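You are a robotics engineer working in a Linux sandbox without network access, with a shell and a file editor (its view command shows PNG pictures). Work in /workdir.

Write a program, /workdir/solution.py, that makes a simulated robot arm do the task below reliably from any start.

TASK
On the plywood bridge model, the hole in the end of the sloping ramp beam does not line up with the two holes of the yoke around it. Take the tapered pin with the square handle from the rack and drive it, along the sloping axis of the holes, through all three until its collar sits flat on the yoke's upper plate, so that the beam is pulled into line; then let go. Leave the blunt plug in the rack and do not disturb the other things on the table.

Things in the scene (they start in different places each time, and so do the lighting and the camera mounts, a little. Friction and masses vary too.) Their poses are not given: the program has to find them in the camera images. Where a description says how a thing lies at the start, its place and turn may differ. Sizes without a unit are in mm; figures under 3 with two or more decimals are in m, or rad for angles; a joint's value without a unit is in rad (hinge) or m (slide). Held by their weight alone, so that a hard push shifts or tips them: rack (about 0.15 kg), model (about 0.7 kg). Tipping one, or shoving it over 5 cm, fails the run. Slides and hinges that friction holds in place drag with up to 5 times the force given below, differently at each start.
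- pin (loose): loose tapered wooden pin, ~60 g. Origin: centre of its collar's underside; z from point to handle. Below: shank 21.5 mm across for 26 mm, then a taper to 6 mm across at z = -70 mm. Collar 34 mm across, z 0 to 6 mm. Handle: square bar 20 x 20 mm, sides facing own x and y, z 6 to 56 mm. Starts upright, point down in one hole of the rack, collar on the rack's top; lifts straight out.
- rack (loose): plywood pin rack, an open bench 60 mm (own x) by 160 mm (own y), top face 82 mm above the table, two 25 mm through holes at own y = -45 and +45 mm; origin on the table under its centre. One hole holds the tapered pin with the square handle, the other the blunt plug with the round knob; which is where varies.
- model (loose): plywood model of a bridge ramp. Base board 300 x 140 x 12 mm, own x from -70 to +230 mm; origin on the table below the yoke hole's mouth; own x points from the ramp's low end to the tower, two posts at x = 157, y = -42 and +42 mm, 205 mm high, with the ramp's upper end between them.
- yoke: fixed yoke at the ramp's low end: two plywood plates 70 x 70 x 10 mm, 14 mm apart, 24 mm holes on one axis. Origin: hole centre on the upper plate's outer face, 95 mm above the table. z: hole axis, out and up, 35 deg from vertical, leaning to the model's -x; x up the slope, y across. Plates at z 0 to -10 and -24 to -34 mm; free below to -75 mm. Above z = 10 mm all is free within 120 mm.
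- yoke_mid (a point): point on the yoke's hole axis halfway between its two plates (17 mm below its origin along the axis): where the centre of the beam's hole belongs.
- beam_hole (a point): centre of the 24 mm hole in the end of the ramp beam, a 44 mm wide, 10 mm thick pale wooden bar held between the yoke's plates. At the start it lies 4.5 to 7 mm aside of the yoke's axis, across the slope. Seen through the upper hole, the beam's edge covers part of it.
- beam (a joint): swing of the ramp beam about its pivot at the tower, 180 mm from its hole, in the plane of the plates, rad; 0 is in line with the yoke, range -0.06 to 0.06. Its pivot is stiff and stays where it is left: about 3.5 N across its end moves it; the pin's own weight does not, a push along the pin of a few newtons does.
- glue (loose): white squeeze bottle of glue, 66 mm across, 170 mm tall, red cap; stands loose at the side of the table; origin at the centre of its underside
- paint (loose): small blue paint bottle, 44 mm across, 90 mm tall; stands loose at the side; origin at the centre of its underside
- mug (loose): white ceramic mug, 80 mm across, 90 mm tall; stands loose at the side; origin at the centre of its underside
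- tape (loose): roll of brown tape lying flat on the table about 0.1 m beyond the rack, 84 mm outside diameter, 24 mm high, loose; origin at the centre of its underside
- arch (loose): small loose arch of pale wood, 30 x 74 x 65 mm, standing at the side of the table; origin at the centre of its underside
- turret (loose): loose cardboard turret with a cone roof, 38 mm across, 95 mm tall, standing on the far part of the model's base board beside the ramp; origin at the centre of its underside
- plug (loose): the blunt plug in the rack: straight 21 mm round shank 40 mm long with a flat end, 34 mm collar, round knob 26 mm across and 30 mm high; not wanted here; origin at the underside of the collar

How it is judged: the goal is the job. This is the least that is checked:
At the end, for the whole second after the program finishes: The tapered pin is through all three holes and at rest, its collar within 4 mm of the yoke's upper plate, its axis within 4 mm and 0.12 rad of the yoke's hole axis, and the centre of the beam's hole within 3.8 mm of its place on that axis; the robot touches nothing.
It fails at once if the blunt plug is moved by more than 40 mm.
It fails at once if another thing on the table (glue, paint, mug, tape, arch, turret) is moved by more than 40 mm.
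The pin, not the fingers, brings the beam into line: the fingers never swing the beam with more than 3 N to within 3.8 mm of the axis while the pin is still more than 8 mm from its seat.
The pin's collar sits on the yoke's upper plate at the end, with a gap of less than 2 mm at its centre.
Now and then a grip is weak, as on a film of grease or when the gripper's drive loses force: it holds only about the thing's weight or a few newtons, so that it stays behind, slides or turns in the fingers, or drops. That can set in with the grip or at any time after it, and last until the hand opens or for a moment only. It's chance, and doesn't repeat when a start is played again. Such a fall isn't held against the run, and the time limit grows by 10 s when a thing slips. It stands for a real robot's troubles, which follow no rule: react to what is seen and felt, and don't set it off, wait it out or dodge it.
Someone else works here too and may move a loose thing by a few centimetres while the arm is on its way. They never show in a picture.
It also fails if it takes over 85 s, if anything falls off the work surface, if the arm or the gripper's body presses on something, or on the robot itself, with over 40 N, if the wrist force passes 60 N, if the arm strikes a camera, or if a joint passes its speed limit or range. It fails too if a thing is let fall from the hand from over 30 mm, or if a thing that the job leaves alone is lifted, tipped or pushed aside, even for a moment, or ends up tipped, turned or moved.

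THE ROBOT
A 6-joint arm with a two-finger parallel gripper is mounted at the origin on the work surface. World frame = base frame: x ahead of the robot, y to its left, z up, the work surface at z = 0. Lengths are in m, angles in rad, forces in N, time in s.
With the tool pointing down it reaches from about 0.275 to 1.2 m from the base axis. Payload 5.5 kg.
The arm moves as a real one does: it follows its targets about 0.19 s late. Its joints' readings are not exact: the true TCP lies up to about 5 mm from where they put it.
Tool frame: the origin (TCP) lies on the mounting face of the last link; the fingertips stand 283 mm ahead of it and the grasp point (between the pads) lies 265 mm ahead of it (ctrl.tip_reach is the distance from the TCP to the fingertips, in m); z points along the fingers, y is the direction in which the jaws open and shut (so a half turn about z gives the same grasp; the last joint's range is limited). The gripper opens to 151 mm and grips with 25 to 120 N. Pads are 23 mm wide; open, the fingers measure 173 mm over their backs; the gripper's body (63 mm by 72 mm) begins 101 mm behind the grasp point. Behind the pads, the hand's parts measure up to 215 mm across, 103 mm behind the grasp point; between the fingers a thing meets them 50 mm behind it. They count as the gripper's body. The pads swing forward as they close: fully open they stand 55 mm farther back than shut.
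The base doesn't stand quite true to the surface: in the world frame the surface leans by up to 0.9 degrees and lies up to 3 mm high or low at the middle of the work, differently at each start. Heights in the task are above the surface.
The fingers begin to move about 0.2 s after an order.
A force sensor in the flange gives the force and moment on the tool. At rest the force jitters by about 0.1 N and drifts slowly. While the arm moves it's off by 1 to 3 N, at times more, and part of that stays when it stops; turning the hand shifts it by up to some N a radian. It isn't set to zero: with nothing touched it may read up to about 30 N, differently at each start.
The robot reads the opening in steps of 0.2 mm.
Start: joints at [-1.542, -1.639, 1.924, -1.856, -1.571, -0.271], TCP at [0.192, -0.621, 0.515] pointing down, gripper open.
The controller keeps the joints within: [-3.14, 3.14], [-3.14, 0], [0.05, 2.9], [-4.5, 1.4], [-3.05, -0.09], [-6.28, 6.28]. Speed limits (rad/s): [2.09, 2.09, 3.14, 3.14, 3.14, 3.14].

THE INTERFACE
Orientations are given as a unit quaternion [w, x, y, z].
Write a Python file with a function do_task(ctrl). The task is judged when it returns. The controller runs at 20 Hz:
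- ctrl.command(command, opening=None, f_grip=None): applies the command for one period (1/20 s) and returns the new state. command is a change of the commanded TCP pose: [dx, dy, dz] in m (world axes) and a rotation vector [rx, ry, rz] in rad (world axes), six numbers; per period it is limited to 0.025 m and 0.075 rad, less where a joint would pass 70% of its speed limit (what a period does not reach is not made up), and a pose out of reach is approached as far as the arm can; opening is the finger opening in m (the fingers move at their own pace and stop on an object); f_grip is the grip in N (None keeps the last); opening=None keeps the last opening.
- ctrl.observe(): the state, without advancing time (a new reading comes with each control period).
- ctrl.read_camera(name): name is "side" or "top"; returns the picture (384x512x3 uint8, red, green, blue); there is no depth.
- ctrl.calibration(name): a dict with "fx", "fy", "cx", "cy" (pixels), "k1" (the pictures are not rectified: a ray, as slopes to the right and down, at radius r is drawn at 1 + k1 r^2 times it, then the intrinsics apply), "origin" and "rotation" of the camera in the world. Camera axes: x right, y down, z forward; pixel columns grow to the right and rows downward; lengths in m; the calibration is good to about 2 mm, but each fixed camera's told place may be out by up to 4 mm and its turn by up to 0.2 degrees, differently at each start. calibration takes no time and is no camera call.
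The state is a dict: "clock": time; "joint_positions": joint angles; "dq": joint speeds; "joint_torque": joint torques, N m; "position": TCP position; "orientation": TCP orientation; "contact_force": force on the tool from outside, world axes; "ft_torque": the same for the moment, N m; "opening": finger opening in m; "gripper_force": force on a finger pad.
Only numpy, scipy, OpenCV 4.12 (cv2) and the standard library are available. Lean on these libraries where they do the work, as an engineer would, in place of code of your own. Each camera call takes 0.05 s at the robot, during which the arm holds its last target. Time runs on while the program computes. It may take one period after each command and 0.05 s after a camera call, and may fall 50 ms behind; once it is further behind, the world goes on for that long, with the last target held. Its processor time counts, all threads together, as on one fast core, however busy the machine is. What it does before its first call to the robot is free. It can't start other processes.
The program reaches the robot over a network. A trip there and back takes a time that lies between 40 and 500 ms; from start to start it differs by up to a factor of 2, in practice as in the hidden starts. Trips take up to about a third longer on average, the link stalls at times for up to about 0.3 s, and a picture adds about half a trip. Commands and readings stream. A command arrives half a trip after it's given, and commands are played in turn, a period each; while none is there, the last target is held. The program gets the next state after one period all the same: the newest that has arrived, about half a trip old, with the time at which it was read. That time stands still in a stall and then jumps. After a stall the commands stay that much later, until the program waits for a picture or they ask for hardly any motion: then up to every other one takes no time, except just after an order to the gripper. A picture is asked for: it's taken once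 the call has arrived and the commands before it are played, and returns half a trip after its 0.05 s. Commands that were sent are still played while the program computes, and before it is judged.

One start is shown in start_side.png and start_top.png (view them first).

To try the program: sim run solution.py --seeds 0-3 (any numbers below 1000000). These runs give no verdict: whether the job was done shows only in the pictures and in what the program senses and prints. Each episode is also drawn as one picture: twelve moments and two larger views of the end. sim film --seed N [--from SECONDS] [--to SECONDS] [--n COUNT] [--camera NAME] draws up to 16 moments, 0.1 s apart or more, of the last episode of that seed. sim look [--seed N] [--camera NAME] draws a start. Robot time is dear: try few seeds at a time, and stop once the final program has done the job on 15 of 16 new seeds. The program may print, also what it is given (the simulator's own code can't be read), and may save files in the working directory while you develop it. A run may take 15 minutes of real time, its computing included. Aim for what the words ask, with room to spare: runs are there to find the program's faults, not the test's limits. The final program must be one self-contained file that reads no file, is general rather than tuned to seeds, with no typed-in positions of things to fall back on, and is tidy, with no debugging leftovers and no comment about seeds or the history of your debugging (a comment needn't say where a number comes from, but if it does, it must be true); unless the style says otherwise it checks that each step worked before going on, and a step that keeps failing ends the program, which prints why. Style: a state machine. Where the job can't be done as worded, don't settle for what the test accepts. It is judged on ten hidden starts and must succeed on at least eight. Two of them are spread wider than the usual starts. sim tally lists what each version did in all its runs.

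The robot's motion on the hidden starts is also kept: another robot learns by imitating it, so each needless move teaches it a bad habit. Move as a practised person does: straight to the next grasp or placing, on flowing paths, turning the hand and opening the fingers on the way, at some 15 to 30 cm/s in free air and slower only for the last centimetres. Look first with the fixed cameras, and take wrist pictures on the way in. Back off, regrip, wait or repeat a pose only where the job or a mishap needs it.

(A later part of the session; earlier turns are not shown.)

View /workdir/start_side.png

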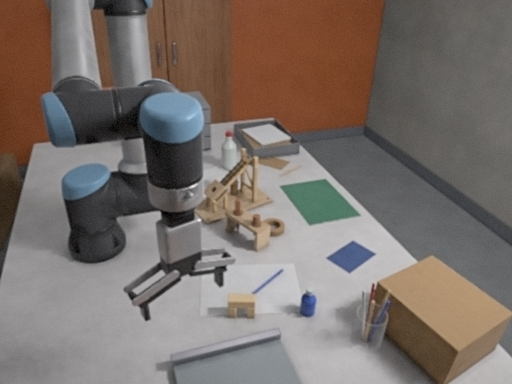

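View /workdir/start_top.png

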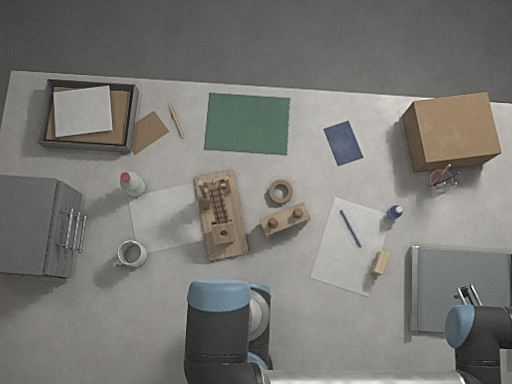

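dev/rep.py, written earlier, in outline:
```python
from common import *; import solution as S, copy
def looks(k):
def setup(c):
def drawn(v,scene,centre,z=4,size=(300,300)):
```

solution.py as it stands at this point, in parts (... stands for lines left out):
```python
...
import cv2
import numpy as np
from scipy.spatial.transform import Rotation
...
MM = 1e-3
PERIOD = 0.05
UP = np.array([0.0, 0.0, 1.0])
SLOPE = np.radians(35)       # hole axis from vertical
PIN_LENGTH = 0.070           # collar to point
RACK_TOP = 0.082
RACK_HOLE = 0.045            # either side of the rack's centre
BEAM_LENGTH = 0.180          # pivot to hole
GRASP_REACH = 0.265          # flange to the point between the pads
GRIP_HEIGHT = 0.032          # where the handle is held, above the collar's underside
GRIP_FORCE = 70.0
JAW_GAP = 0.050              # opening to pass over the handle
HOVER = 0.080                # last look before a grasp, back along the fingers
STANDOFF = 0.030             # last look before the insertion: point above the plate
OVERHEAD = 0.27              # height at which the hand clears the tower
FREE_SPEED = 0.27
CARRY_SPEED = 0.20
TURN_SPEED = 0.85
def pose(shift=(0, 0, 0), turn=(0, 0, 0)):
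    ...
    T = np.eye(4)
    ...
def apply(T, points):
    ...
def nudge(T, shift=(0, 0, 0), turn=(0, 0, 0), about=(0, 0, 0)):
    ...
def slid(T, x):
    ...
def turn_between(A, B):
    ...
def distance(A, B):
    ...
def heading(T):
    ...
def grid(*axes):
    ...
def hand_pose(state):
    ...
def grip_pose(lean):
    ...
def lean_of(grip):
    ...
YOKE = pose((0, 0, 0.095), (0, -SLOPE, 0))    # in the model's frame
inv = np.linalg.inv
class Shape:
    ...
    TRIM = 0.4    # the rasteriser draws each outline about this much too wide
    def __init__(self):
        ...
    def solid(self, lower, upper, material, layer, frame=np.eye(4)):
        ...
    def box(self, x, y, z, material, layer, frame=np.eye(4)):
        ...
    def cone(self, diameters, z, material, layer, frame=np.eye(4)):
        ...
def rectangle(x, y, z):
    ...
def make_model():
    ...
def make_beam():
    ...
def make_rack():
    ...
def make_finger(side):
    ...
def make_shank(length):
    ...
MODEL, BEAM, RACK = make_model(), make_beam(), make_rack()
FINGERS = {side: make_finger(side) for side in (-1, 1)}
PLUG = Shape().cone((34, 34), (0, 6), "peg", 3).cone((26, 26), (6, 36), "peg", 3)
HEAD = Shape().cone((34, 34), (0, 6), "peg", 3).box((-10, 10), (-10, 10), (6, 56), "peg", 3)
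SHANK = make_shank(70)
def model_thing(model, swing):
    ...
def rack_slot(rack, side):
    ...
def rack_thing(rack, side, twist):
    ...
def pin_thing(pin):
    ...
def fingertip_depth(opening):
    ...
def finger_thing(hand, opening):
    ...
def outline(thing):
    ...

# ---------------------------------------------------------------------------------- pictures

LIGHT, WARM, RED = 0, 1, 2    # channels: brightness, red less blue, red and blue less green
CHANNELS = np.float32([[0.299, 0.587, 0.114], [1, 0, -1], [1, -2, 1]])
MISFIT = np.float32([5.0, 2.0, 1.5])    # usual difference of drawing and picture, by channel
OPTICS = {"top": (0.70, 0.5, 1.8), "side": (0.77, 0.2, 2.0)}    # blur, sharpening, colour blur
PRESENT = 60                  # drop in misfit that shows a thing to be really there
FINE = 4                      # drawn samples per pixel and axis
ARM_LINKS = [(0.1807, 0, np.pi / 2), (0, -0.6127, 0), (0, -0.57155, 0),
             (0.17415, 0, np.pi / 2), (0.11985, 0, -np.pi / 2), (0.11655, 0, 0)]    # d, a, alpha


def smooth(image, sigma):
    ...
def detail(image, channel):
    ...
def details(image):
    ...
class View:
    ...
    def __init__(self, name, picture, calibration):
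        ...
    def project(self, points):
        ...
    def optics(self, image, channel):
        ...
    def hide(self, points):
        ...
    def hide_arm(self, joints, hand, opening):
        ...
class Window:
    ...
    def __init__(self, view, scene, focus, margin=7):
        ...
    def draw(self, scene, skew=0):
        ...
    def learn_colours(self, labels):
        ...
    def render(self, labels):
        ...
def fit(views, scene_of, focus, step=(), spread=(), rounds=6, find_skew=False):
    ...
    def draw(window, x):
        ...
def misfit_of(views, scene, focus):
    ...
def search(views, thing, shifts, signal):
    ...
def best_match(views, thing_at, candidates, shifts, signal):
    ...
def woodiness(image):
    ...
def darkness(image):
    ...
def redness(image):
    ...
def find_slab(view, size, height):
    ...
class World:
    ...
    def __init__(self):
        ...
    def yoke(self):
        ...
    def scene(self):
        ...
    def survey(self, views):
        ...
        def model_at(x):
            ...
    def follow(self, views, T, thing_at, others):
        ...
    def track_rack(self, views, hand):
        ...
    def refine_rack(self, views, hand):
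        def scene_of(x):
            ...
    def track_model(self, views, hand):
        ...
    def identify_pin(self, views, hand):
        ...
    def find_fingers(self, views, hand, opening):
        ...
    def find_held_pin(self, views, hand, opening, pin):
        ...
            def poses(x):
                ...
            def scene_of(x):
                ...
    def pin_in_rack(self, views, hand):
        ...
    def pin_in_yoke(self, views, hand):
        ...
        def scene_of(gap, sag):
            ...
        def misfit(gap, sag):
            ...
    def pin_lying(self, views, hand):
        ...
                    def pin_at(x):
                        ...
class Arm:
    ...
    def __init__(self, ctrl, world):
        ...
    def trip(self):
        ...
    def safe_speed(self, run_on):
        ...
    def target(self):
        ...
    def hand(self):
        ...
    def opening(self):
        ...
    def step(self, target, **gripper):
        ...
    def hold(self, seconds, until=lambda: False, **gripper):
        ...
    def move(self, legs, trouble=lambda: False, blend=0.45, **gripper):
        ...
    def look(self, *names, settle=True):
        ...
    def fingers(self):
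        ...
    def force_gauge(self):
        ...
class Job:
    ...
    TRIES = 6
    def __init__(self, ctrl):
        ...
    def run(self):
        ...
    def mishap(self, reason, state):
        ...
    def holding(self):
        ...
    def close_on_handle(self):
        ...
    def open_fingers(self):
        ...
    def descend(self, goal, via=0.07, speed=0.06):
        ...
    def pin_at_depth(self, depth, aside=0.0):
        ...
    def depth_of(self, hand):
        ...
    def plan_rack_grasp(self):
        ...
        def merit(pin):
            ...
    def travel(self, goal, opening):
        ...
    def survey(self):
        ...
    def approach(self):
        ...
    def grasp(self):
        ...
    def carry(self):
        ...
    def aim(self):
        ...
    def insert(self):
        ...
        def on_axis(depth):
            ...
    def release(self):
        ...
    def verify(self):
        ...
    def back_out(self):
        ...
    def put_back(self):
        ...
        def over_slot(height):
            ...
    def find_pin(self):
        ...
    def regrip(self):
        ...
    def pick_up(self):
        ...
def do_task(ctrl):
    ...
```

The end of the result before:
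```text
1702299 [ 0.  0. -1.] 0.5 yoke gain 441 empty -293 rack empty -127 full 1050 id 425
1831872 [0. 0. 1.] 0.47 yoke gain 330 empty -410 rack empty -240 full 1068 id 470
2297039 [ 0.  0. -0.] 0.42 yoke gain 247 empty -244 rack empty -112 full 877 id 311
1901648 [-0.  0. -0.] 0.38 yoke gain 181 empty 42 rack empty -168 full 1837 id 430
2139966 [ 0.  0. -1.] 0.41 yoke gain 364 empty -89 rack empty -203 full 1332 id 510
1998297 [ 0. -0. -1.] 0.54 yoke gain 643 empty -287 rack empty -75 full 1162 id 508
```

```bash
cd /workdir; sed -i 's/^PRESENT = 60 /PRESENT = 90 /' solution.py; cat > dev/seat.py <<'E'
from rep import *
for k in sys.argv[1:]:
    C=looks(k)
    for n in C:
        if n['name']!='insert': continue
        W=S.World(); W.__dict__.update(n['W']); Yi=np.linalg.inv(W.yoke); g=np.linalg.inv(n['grip']); f0=n['cmds'][0][3]['contact_force']
        d=np.array([(70-(Yi@S.nudge(S.hand_pose(e[3]),W.offset)@g)[2,3]*1e3,*((e[3]['contact_force']-f0)@W.yoke[:3,:3])) for e in n['cmds']])
        m=(d[:,0]>55)&(d[:,0]<62)
        if not m.any(): print(k,'stopped',d[-1]); continue
        dr=np.median(d[m],0); j=np.flatnonzero((d[:,0]>58)&(d[:,3]>dr[3]+3)); t=np.flatnonzero(np.linalg.norm(d[:,1:],axis=1)>1.6)
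        print(k,'seat',d[j[0]-1:j[0]+1,0].mean().round(1) if len(j) else None,'drag',dr[1:],'wedge max',d[d[:,0]<60,3].max().round(1),'first touch',d[t[0]] if len(t) else None)
E
sim run dev/wrap.py --seeds 7,11-15 | tee dev/last.log | grep -v drawn; cd dev; python3 seat.py $(grep -oP '(?<=id )\d+' last.log)
```

```text
seed 7: ran (24.67 s, 1.63 s of it while the program computed)
  peaks (forces smoothed over 0.04 s; joint_speed as a share of its limit): {'wrist_N': 38.34, 'joint_speed': 0.38}
  printed:
    id 1587081
      0.0 survey yoke [ 440.2 -138.5   95. ] sw 0.032 rack [518.7 126.5   3. ] side -1 tw -23 off [0. 0. 0.] trip 0.37
      1.0 approach yoke [ 440.1 -137.3   94.3] sw 0.032 rack [519.1 126.5   2.7] side -1 tw -16 off [-1.3 -1.3 -1.8] trip 0.38
      7.3 grasp open 17.7 gf 70
     10.5 carry open 17.7 gf 70
     13.5 aim yoke [ 440.  -137.7   94.5] sw 0.032 rack [519.1 126.5   2.7] side -1 tw None off [-0.9 -1.6 -2. ] trip 0.38 grip [-2.8  0.  27.2] 34.3
     14.7 insert open 17.7 gf 73
     20.6 release 
    The pin is seated (gap seen: -1 mm).
     22.1 verify yoke [ 440.2 -137.4   95. ] sw 0.032 rack [519.1 126.5   2.7] side -1 tw None off [-0.9 -1.6 -2. ] trip 0.38
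seed 11: ran (25.51 s, 1.36 s of it while the program computed)
  peaks (forces smoothed over 0.04 s; joint_speed as a share of its limit): {'wrist_N': 25.62, 'joint_speed': 0.23}
  printed:
    id 1703850
      0.0 survey yoke [380.6 169.2  95. ] sw -0.032 rack [ 539.1 -130.     1.1] side 1 tw 8 off [0. 0. 0.] trip 0.37
      1.0 approach yoke [380.9 169.1  95.2] sw -0.032 rack [ 539.1 -130.3    2.3] side 1 tw 9 off [-6.1 -1.2  1. ] trip 0.36
      6.8 grasp open 17.7 gf 69
      9.3 carry open 17.7 gf 70
     12.7 aim yoke [381.4 169.3  95.3] sw -0.032 rack [ 539.1 -130.3    2.3] side 1 tw None off [-6.1 -1.3  1. ] trip 0.36 grip [-0.4  0.  31.9] 35.3
     13.8 insert open 17.7 gf 71
     21.6 release 
    The pin is seated (gap seen: -0 mm).
     23.1 verify yoke [383.  168.8  95. ] sw -0.032 rack [ 539.1 -130.3    2.3] side 1 tw None off [-6.1 -1.3  1. ] trip 0.36
seed 12: ran (24.77 s, 1.36 s of it while the program computed)
  peaks (forces smoothed over 0.04 s; joint_speed as a share of its limit): {'wrist_N': 20.93, 'joint_speed': 0.38}
  printed:
    id 1759397
      0.0 survey yoke [ 466.6 -156.    95. ] sw 0.032 rack [536.1 156.2  -0.4] side -1 tw -27 off [0. 0. 0.] trip 0.32
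      0.9 approach yoke [ 466.9 -155.    94.1] sw 0.032 rack [536.6 156.4  -1.3] side -1 tw -30 off [ 0.1  3.4 -6.2] trip 0.31
      7.1 grasp open 17.7 gf 70
     10.7 carry open 17.7 gf 70
     13.6 aim yoke [ 466.7 -155.1   93.8] sw 0.032 rack [536.6 156.4  -1.3] side -1 tw None off [ 1.4  3.4 -5.3] trip 0.31 grip [ 1.2 -0.  32. ] 35.4
     14.5 insert open 17.7 gf 71
     20.9 release 
    The pin is seated (gap seen: -0 mm).
     22.4 verify yoke [ 467.1 -154.2   93.7] sw 0.032 rack [536.6 156.4  -1.3] side -1 tw None off [ 1.4  3.4 -5.3] trip 0.31
seed 13: ran (22.09 s, 1.48 s of it while the program computed)
  peaks (forces smoothed over 0.04 s; joint_speed as a share of its limit): {'wrist_N': 26.37, 'joint_speed': 0.32}
  printed:
    id 2226194
      0.0 survey yoke [ 405.9 -146.2   95. ] sw 0.032 rack [587.6 140.3  -0.6] side -1 tw -33 off [0. 0. 0.] trip 0.22
      0.7 approach yoke [ 406.  -145.4   94.7] sw 0.032 rack [588.  140.5  -1.3] side -1 tw -34 off [ 4.   0.7 -3.5] trip 0.23
      6.5 grasp open 17.9 gf 69
      8.9 carry open 17.5 gf 72
     12.1 aim yoke [ 405.9 -145.5   94.6] sw 0.032 rack [588.  140.5  -1.3] side -1 tw None off [ 4.1  0.6 -2.8] trip 0.23 grip [-1.5  0.  29.9] 31.9
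     12.8 insert open 17.5 gf 75
     18.6 release 
    The pin is seated (gap seen: -0 mm).
     20.0 verify yoke [ 405.8 -144.9   95. ] sw 0.032 rack [588.  140.5  -1.3] side -1 tw None off [ 4.1  0.6 -2.8] trip 0.23
seed 14: ran (26.17 s, 1.24 s of it while the program computed)
  peaks (forces smoothed over 0.04 s; joint_speed as a share of its limit): {'wrist_N': 25.5, 'joint_speed': 0.34}
  printed:
    id 1919134
      0.0 survey yoke [ 457.2 -186.5   95. ] sw 0.032 rack [569.2 130.9  -1.5] side -1 tw 6 off [0. 0. 0.] trip 0.40
      1.1 approach yoke [ 457.2 -186.3   94.5] sw 0.032 rack [569.1 131.1  -1.8] side -1 tw 4 off [-2.6  3.9 -4. ] trip 0.40
      7.6 grasp open 17.7 gf 69
     10.1 carry open 17.5 gf 72
     13.5 aim yoke [ 457.  -186.4   94.4] sw 0.032 rack [569.1 131.1  -1.8] side -1 tw None off [-2.1  3.7 -4.4] trip 0.40 grip [ 1.2  0.  31.3] 33.6
     14.7 insert open 17.5 gf 74
     22.1 release 
    The pin is seated (gap seen: -1 mm).
     23.7 verify yoke [ 456.9 -186.2   94.6] sw 0.032 rack [569.1 131.1  -1.8] side -1 tw None off [-2.1  3.7 -4.4] trip 0.40
seed 15: ran (28.28 s, 2.43 s of it while the program computed)
  peaks (forces smoothed over 0.04 s; joint_speed as a share of its limit): {'wrist_N': 17.79, 'joint_speed': 0.22}
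  printed:
    id 1742839
      0.0 survey yoke [471.3 223.6  95. ] sw 0.032 rack [ 560.6 -130.4   -4.8] side 1 tw -7 off [0. 0. 0.] trip 0.28
      0.8 approach yoke [471.7 223.6  94.7] sw 0.032 rack [ 560.7 -131.5   -4.6] side 1 tw -7 off [-1.5  3.9 -3.9] trip 0.28
      6.2 grasp open 18.4 gf 68
      9.0 carry open 18.4 gf 69
     12.4 aim yoke [471.7 223.4  94.5] sw 0.032 rack [ 560.7 -131.5   -4.6] side 1 tw None off [-0.7  3.7 -4.4] trip 0.28 grip [-1.4  0.  27.1] 35.1
    15.0 s: the pin is stopped 1 mm in
     13.3 insert open 17.5 gf 69
     15.0 back_out 
    17.8 s: the pin turned in the fingers
     15.6 aim yoke [479.3 222.7  94.1] sw 0.032 rack [ 560.7 -131.5   -4.6] side 1 tw None off [-0.4  3.1 -5.2] trip 0.28 grip [ 3.1  0.  27.4] 22.5
     17.8 aim yoke [479.6 222.3  94.1] sw 0.032 rack [ 560.7 -131.5   -4.6] side 1 tw None off [ 0.1  2.8 -5.4] trip 0.28 grip [ 2.9  0.  26.5] 23.1
     18.5 insert open 17.5 gf 71
     24.2 release 
    The pin is seated (gap seen: -1 mm).
     25.7 verify yoke [479.6 222.1  94.4] sw 0.032 rack [ 560.7 -131.5   -4.6] side 1 tw None off [ 0.1  2.8 -5.4] trip 0.28
6 run
1587081 seat 65.5 drag [5.1 0.8 4.3] wedge max 6.1 first touch [28.9  0.6 -1.9  0.4]
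1703850 seat 70.7 drag [0.2 1.1 3.4] wedge max 4.8 first touch [39.7  0.3  1.1  1.6]
1759397 seat 68.1 drag [ 0.5 -1.7  2.3] wedge max 3.1 first touch [37.9  0.2 -2.5  1. ]
2226194 seat 67.4 drag [ 3.8 -1.   2.9] wedge max 4.2 first touch [30.5  0.3 -2.1  1.5]
1919134 seat 69.5 drag [ 2.7 -2.   3.3] wedge max 4.9 first touch [39.5  0.4 -1.8  1.2]
1742839 stopped [0.5 2.4 0.1 9.4]
1742839 seat 67.1 drag [ 2.3 -1.5  2.3] wedge max 3.7 first touch [39.8 -0.3 -1.7  0.1]
```

```bash
cd /workdir/dev; cat > t4.py <<'E'
from rep import *
ims=[]
for k in (1742839,1587081):
    C=looks(k)
    for c,n in zip(C,C[1:]):
        if c['name'] in('aim','approach'):
            W,V,hand,op=setup(dict(c,W=n['W']))
            if c['name']=='aim': ims+=drawn(V[0],W.scene()+[S.finger_thing(hand,op)+S.pin_thing(n['pin'])],S.apply(n['pin'],(0,0,-.035)),7,(330,330))
            else:
                for v in V: ims+=drawn(v,W.scene()+[S.finger_thing(hand,op)],S.apply(hand,(0,0,.05)),7,(330,330))
    last=None
    for c in C[2:6]:
        if c['name']=='grasp': f0=c['cmds'][0][3]['contact_force']; t0=c['cmds'][0][3]['ft_torque']
        L=c['cmds'][-22:] if c['name']=='grasp' else c['cmds'][:16:2] if c['name']=='carry' else c['cmds'][-12:] if k==1742839 and c['name']=='insert' else []
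        for e in L: print(c['name'],round(e[3]['clock'],2),e[3]['contact_force']-f0,round(e[3]['opening']*1e3,1),round(e[3]['gripper_force']),(S.hand_pose(e[3])-e[5])[:3,3]*1e3)
show(ims,6)
E
python3 t4.py
```

View /workdir/dev/z.png

```text
grasp 7.95 [-0.2 -0.6 -0.1] 50.0 0 [27.9 -2.  39.9]
grasp 8.0 [-0.5  0.6  0.6] 50.0 0 [26.6 -1.8 38. ]
grasp 8.06 [-0.2  0.3  1.3] 50.0 0 [24.4 -1.6 34.7]
grasp 8.1 [-1.1  0.3  0.1] 50.0 0 [22.7 -1.5 32.4]
grasp 8.13 [-0.7  0.5  0.4] 50.0 0 [21.2 -1.3 30.2]
grasp 8.2 [-0.6 -0.1  0.2] 50.0 0 [17.5 -1.  24.9]
grasp 8.24 [-0.6 -0.3 -0.3] 50.0 0 [15.3 -0.9 21.9]
grasp 8.3 [-1.  -0.3 -0.5] 50.0 0 [12.7 -0.8 18.1]
grasp 8.35 [-1.3  0.  -0. ] 50.0 0 [10.7 -0.7 15.3]
grasp 8.4 [-0.7 -0.8 -0.1] 50.0 0 [ 8.8 -0.5 12.6]
grasp 8.43 [-0.7 -0.5 -0.3] 50.0 0 [ 7.9 -0.5 11.3]
grasp 8.49 [ 0.  -0.5  0.1] 50.0 0 [ 5.6 -0.4  8. ]
grasp 8.55 [-0.7 -0.8 -0.1] 50.0 0 [ 3.7 -0.2  5.4]
grasp 8.6 [-1.   0.2 -0.5] 50.0 0 [ 2.4 -0.1  3.5]
grasp 8.66 [-0.7 -0.4 -0.5] 50.0 0 [ 1.3 -0.1  2. ]
grasp 8.71 [-0.6 -0.1 -0.4] 50.0 0 [0.7 0.  1.1]
grasp 8.74 [-0.5 -0.5  0. ] 50.0 0 [ 0.5 -0.   0.8]
grasp 8.78 [-0.7 -0.6 -0.1] 49.5 0 [0.3 0.  0.5]
grasp 8.85 [-0.4 -0.4 -0.2] 39.6 0 [ 0.2 -0.   0.2]
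grasp 8.91 [-0.7 -0.4  0. ] 30.5 0 [0.1 0.  0.1]
grasp 8.95 [-0.4  0.  -0.2] 23.7 0 [0. 0. 0.]
grasp 9.01 [-0.3  0.3  6.6] 18.4 68 [0.3 0.  0.5]
carry 9.05 [0.  1.2 9.4] 18.4 69 [ 0.3 -0.   0.5]
carry 9.13 [0.  1.1 9.6] 18.4 69 [ 0.2 -0.  -0.1]
carry 9.25 [-0.3  1.2  9.8] 18.4 69 [ 0.3 -0.  -3.1]
carry 9.33 [-0.1  1.2  9.6] 18.4 69 [  0.3  -0.  -10.6]
carry 9.46 [-0.   1.   8.4] 18.4 69 [  0.2  -0.  -23.1]
carry 9.55 [-0.3 -0.7 -1.3] 18.4 69 [  0.1   0.  -39.9]
carry 9.66 [-1.  -0.4 -2.1] 18.4 69 [ -0.1   0.  -57.2]
carry 9.76 [-0.6 -1.2 -2.3] 18.4 69 [ -0.2   0.1 -71.6]
insert 14.47 [-0.3 -0.2 -1.8] 19.3 22 [-4.2  1.4  6.4]
insert 14.53 [-0.4 -0.2 -1.6] 19.3 22 [-3.5  1.1  5.2]
insert 14.58 [-0.6  0.1 -1.6] 19.3 22 [-3.2  0.9  4.6]
insert 14.62 [-0.5 -0.1 -1.7] 19.3 22 [-3.2  0.9  4.6]
insert 14.68 [-0.6 -0.1 -1.2] 19.3 22 [-2.9  0.8  4.1]
insert 14.72 [-0.8 -0.  -1.1] 19.3 22 [-2.9  0.8  4.2]
insert 14.77 [-1.5 -0.2  1. ] 19.3 22 [-2.8  0.8  4.2]
insert 14.83 [-1.5  0.1  1.5] 19.3 22 [-2.6  0.8  4.1]
insert 14.87 [-1.5 -0.2  1.3] 19.3 22 [-2.8  0.8  4.2]
insert 14.93 [-1.7 -0.1  1.5] 19.3 22 [-2.6  0.8  4.1]
insert 14.98 [-1.4 -0.2  1.1] 19.3 22 [-2.6  0.8  4.1]
insert 15.03 [-3.9  1.   7.7] 17.5 69 [-2.6  0.9  4.3]
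grasp 9.43 [-1.7  0.8 -0.7] 50.0 0 [25.9  8.9 39.2]
grasp 9.47 [-1.3  0.3 -0.9] 50.0 0 [25.1  8.8 37.9]
grasp 9.56 [-0.7  1.1 -0.4] 50.0 0 [21.4  7.5 32.2]
grasp 9.61 [-1.7  1.3 -0.5] 50.0 0 [19.2  6.8 28.9]
grasp 9.67 [-1.4  0.5 -0.8] 50.0 0 [16.3  5.7 24.7]
grasp 9.7 [-1.2  0.4 -0.8] 50.0 0 [14.8  5.2 22.4]
grasp 9.75 [-1.   0.5 -1.1] 50.0 0 [12.6  4.5 19. ]
grasp 9.8 [-1.3  0.2 -1. ] 50.0 0 [10.6  3.8 16.1]
grasp 9.87 [-0.7  0.9 -0.8] 50.0 0 [ 8.2  2.9 12.5]
grasp 9.91 [-0.7  0.4 -0.4] 50.0 0 [ 6.8  2.4 10.3]
grasp 9.97 [-0.8 -0.1 -0.5] 50.0 0 [5.  1.8 7.5]
grasp 10.01 [-0.9  1.  -0.7] 50.0 0 [3.7 1.3 5.6]
grasp 10.07 [-1.2  0.  -1.2] 50.0 0 [2.2 0.8 3.4]
grasp 10.12 [-1.3  0.3 -1.3] 50.0 0 [1.3 0.5 2.1]
grasp 10.14 [-1.6  0.6 -1.2] 50.0 0 [1.  0.4 1.6]
grasp 10.22 [-1.7  0.6 -1.4] 50.0 0 [0.4 0.2 0.7]
grasp 10.26 [-1.3  0.5 -1.4] 50.0 0 [0.2 0.1 0.4]
grasp 10.32 [-1.3  0.4 -1.3] 43.7 0 [0.1 0.1 0.2]
grasp 10.35 [-1.2  0.6 -1. ] 38.3 0 [0.1 0.1 0.2]
grasp 10.42 [-1.2  0.6 -0.6] 27.8 0 [0.  0.  0.1]
grasp 10.46 [-1.7  1.4  0.2] 21.1 1 [ 0. -0.  0.]
grasp 10.52 [-0.9  1.1  5.9] 17.7 70 [0.3 0.  0.4]
carry 10.56 [-0.5  1.4  6.9] 17.7 70 [0.3 0.  0.4]
carry 10.66 [-0.4  1.2  6.6] 17.7 70 [ 0.3  0.  -0.1]
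carry 10.76 [-0.5  1.1  6.6] 17.7 70 [ 0.3  0.  -3.2]
carry 10.86 [-0.5  1.1  6.8] 17.7 70 [  0.3   0.  -10.6]
carry 10.95 [-0.5  1.4  6.7] 17.7 70 [  0.3   0.  -23.2]
carry 11.05 [-0.3  1.3  5.6] 17.7 70 [  0.3   0.  -40.1]
carry 11.16 [-1.   0.3 -2. ] 17.7 70 [  0.1   0.  -59.2]
carry 11.27 [-1.5  0.1 -1.9] 17.7 70 [ -0.1   0.  -76.5]
```

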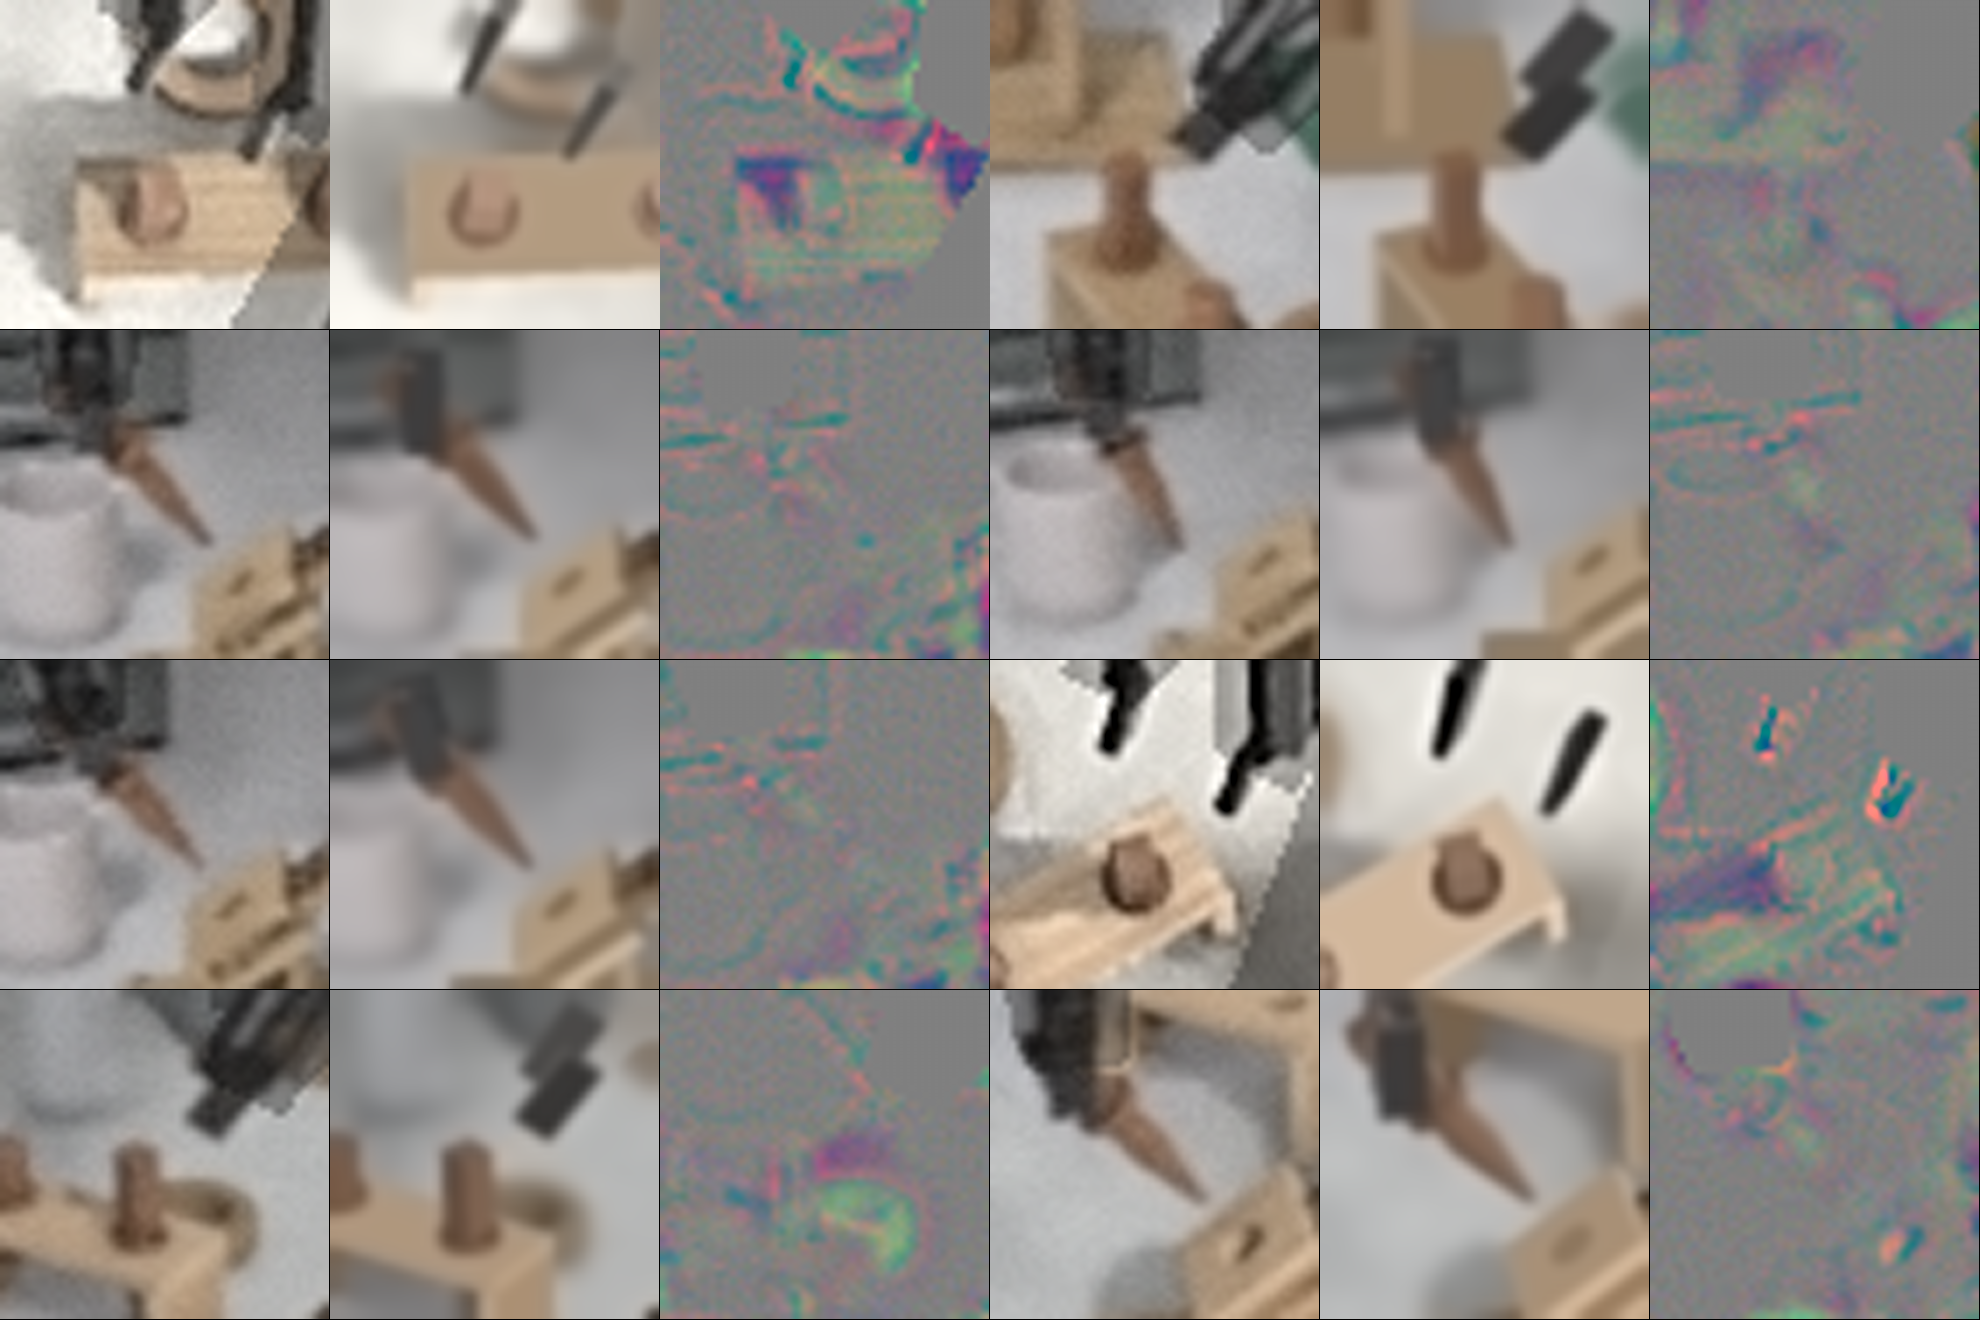

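```bash
cd /workdir/dev; cat > t5.py <<'E'
from rep import *; import glob
from multiprocessing import Pool
K=[1831872,2297039,1587081,2139966,1998297,1703850,1759397,2226194,1919134,1742839]
D=[]
for k in K:
    C=looks(k); D.append(setup(dict(C[1],W=C[2]['W'])))
def mk(p,side):
    root=S.rectangle((-p['wr'],p['wr']),(p['i']*side,p['r']*side),-48); tip=S.rectangle((-p['w'],p['w']),(p['i']*side,p['t']*side),p['z'])
    return S.Shape().solid(root,tip,'finger',3)
def one(a):
    i,p=a; W,V,hand,op=D[i]
    for s in(-1,1): S.FINGERS[s]=mk(p,s)
    S.OPTICS['top']=(p['b'],p['s'],1.8)
    foc=S.apply(hand,S.grid([-.012,.012],[-.033,.033],[-.02,.015]))
    x,c=S.fit(V,lambda x:[S.finger_thing(S.nudge(hand,x),op)]+W.scene(),foc,[.001]*3,[.004]*3,rounds=8)
    return c,x
p=dict(w=11.1,wr=11.1,i=.4,t=5.6,r=10,z=-.4,b=.7,s=.5); st=dict(w=.5,wr=1,i=.4,t=.5,r=1.5,b=.07,s=.25)
with Pool(4) as pool:
    C=lambda p:sum(a[0] for a in pool.map(one,[(i,p) for i in range(len(D))]))
    c=C(p); print(c)
    for rep in range(3):
        for k in st:
            for d in(1,-1):
                ok=False
                while True:
                    q=dict(p); q[k]+=d*st[k]; c2=C(q)
                    if c2<c: c,p,ok=c2,q,True
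                    else: break
                if ok: break
        print(c,p)
    for z in(-2.4,-1.4,-.4,.6): print(z,C(dict(p,z=z)))
    print(np.array([a[1] for a in pool.map(one,[(i,p) for i in range(len(D))])])*1e3)
E
OMP_NUM_THREADS=1 OPENBLAS_NUM_THREADS=1 python3 t5.py
```

```text
21605.691833496094
20371.700561523438 {'w': 10.1, 'wr': 11.1, 'i': 2.4, 't': 8.6, 'r': 10, 'z': -0.4, 'b': 0.5599999999999998, 's': 0.5}
20195.51251220703 {'w': 10.1, 'wr': 11.1, 'i': 1.2000000000000002, 't': 9.1, 'r': 10, 'z': -0.4, 'b': 0.5599999999999998, 's': 0.75}
20161.563079833984 {'w': 10.6, 'wr': 10.1, 'i': 1.2000000000000002, 't': 9.1, 'r': 10, 'z': -0.4, 'b': 0.5599999999999998, 's': 0.75}
-2.4 20169.014526367188
-1.4 20184.057037353516
-0.4 20161.563079833984
0.6 20196.503387451172
[[ 0.9 -0.7  1.8]
 [ 1.4  0.3  1.6]
 [ 0.4 -0.9  1.3]
 [ 1.1 -0.6  1.9]
 [ 0.6 -0.3  0.5]
 [ 0.2  0.1  0.4]
 [ 1.3 -1.4  2.7]
 [-0.1 -0.3  0.4]
 [ 0.1 -1.1  1.5]
 [ 0.3 -0.5  1.1]]
```

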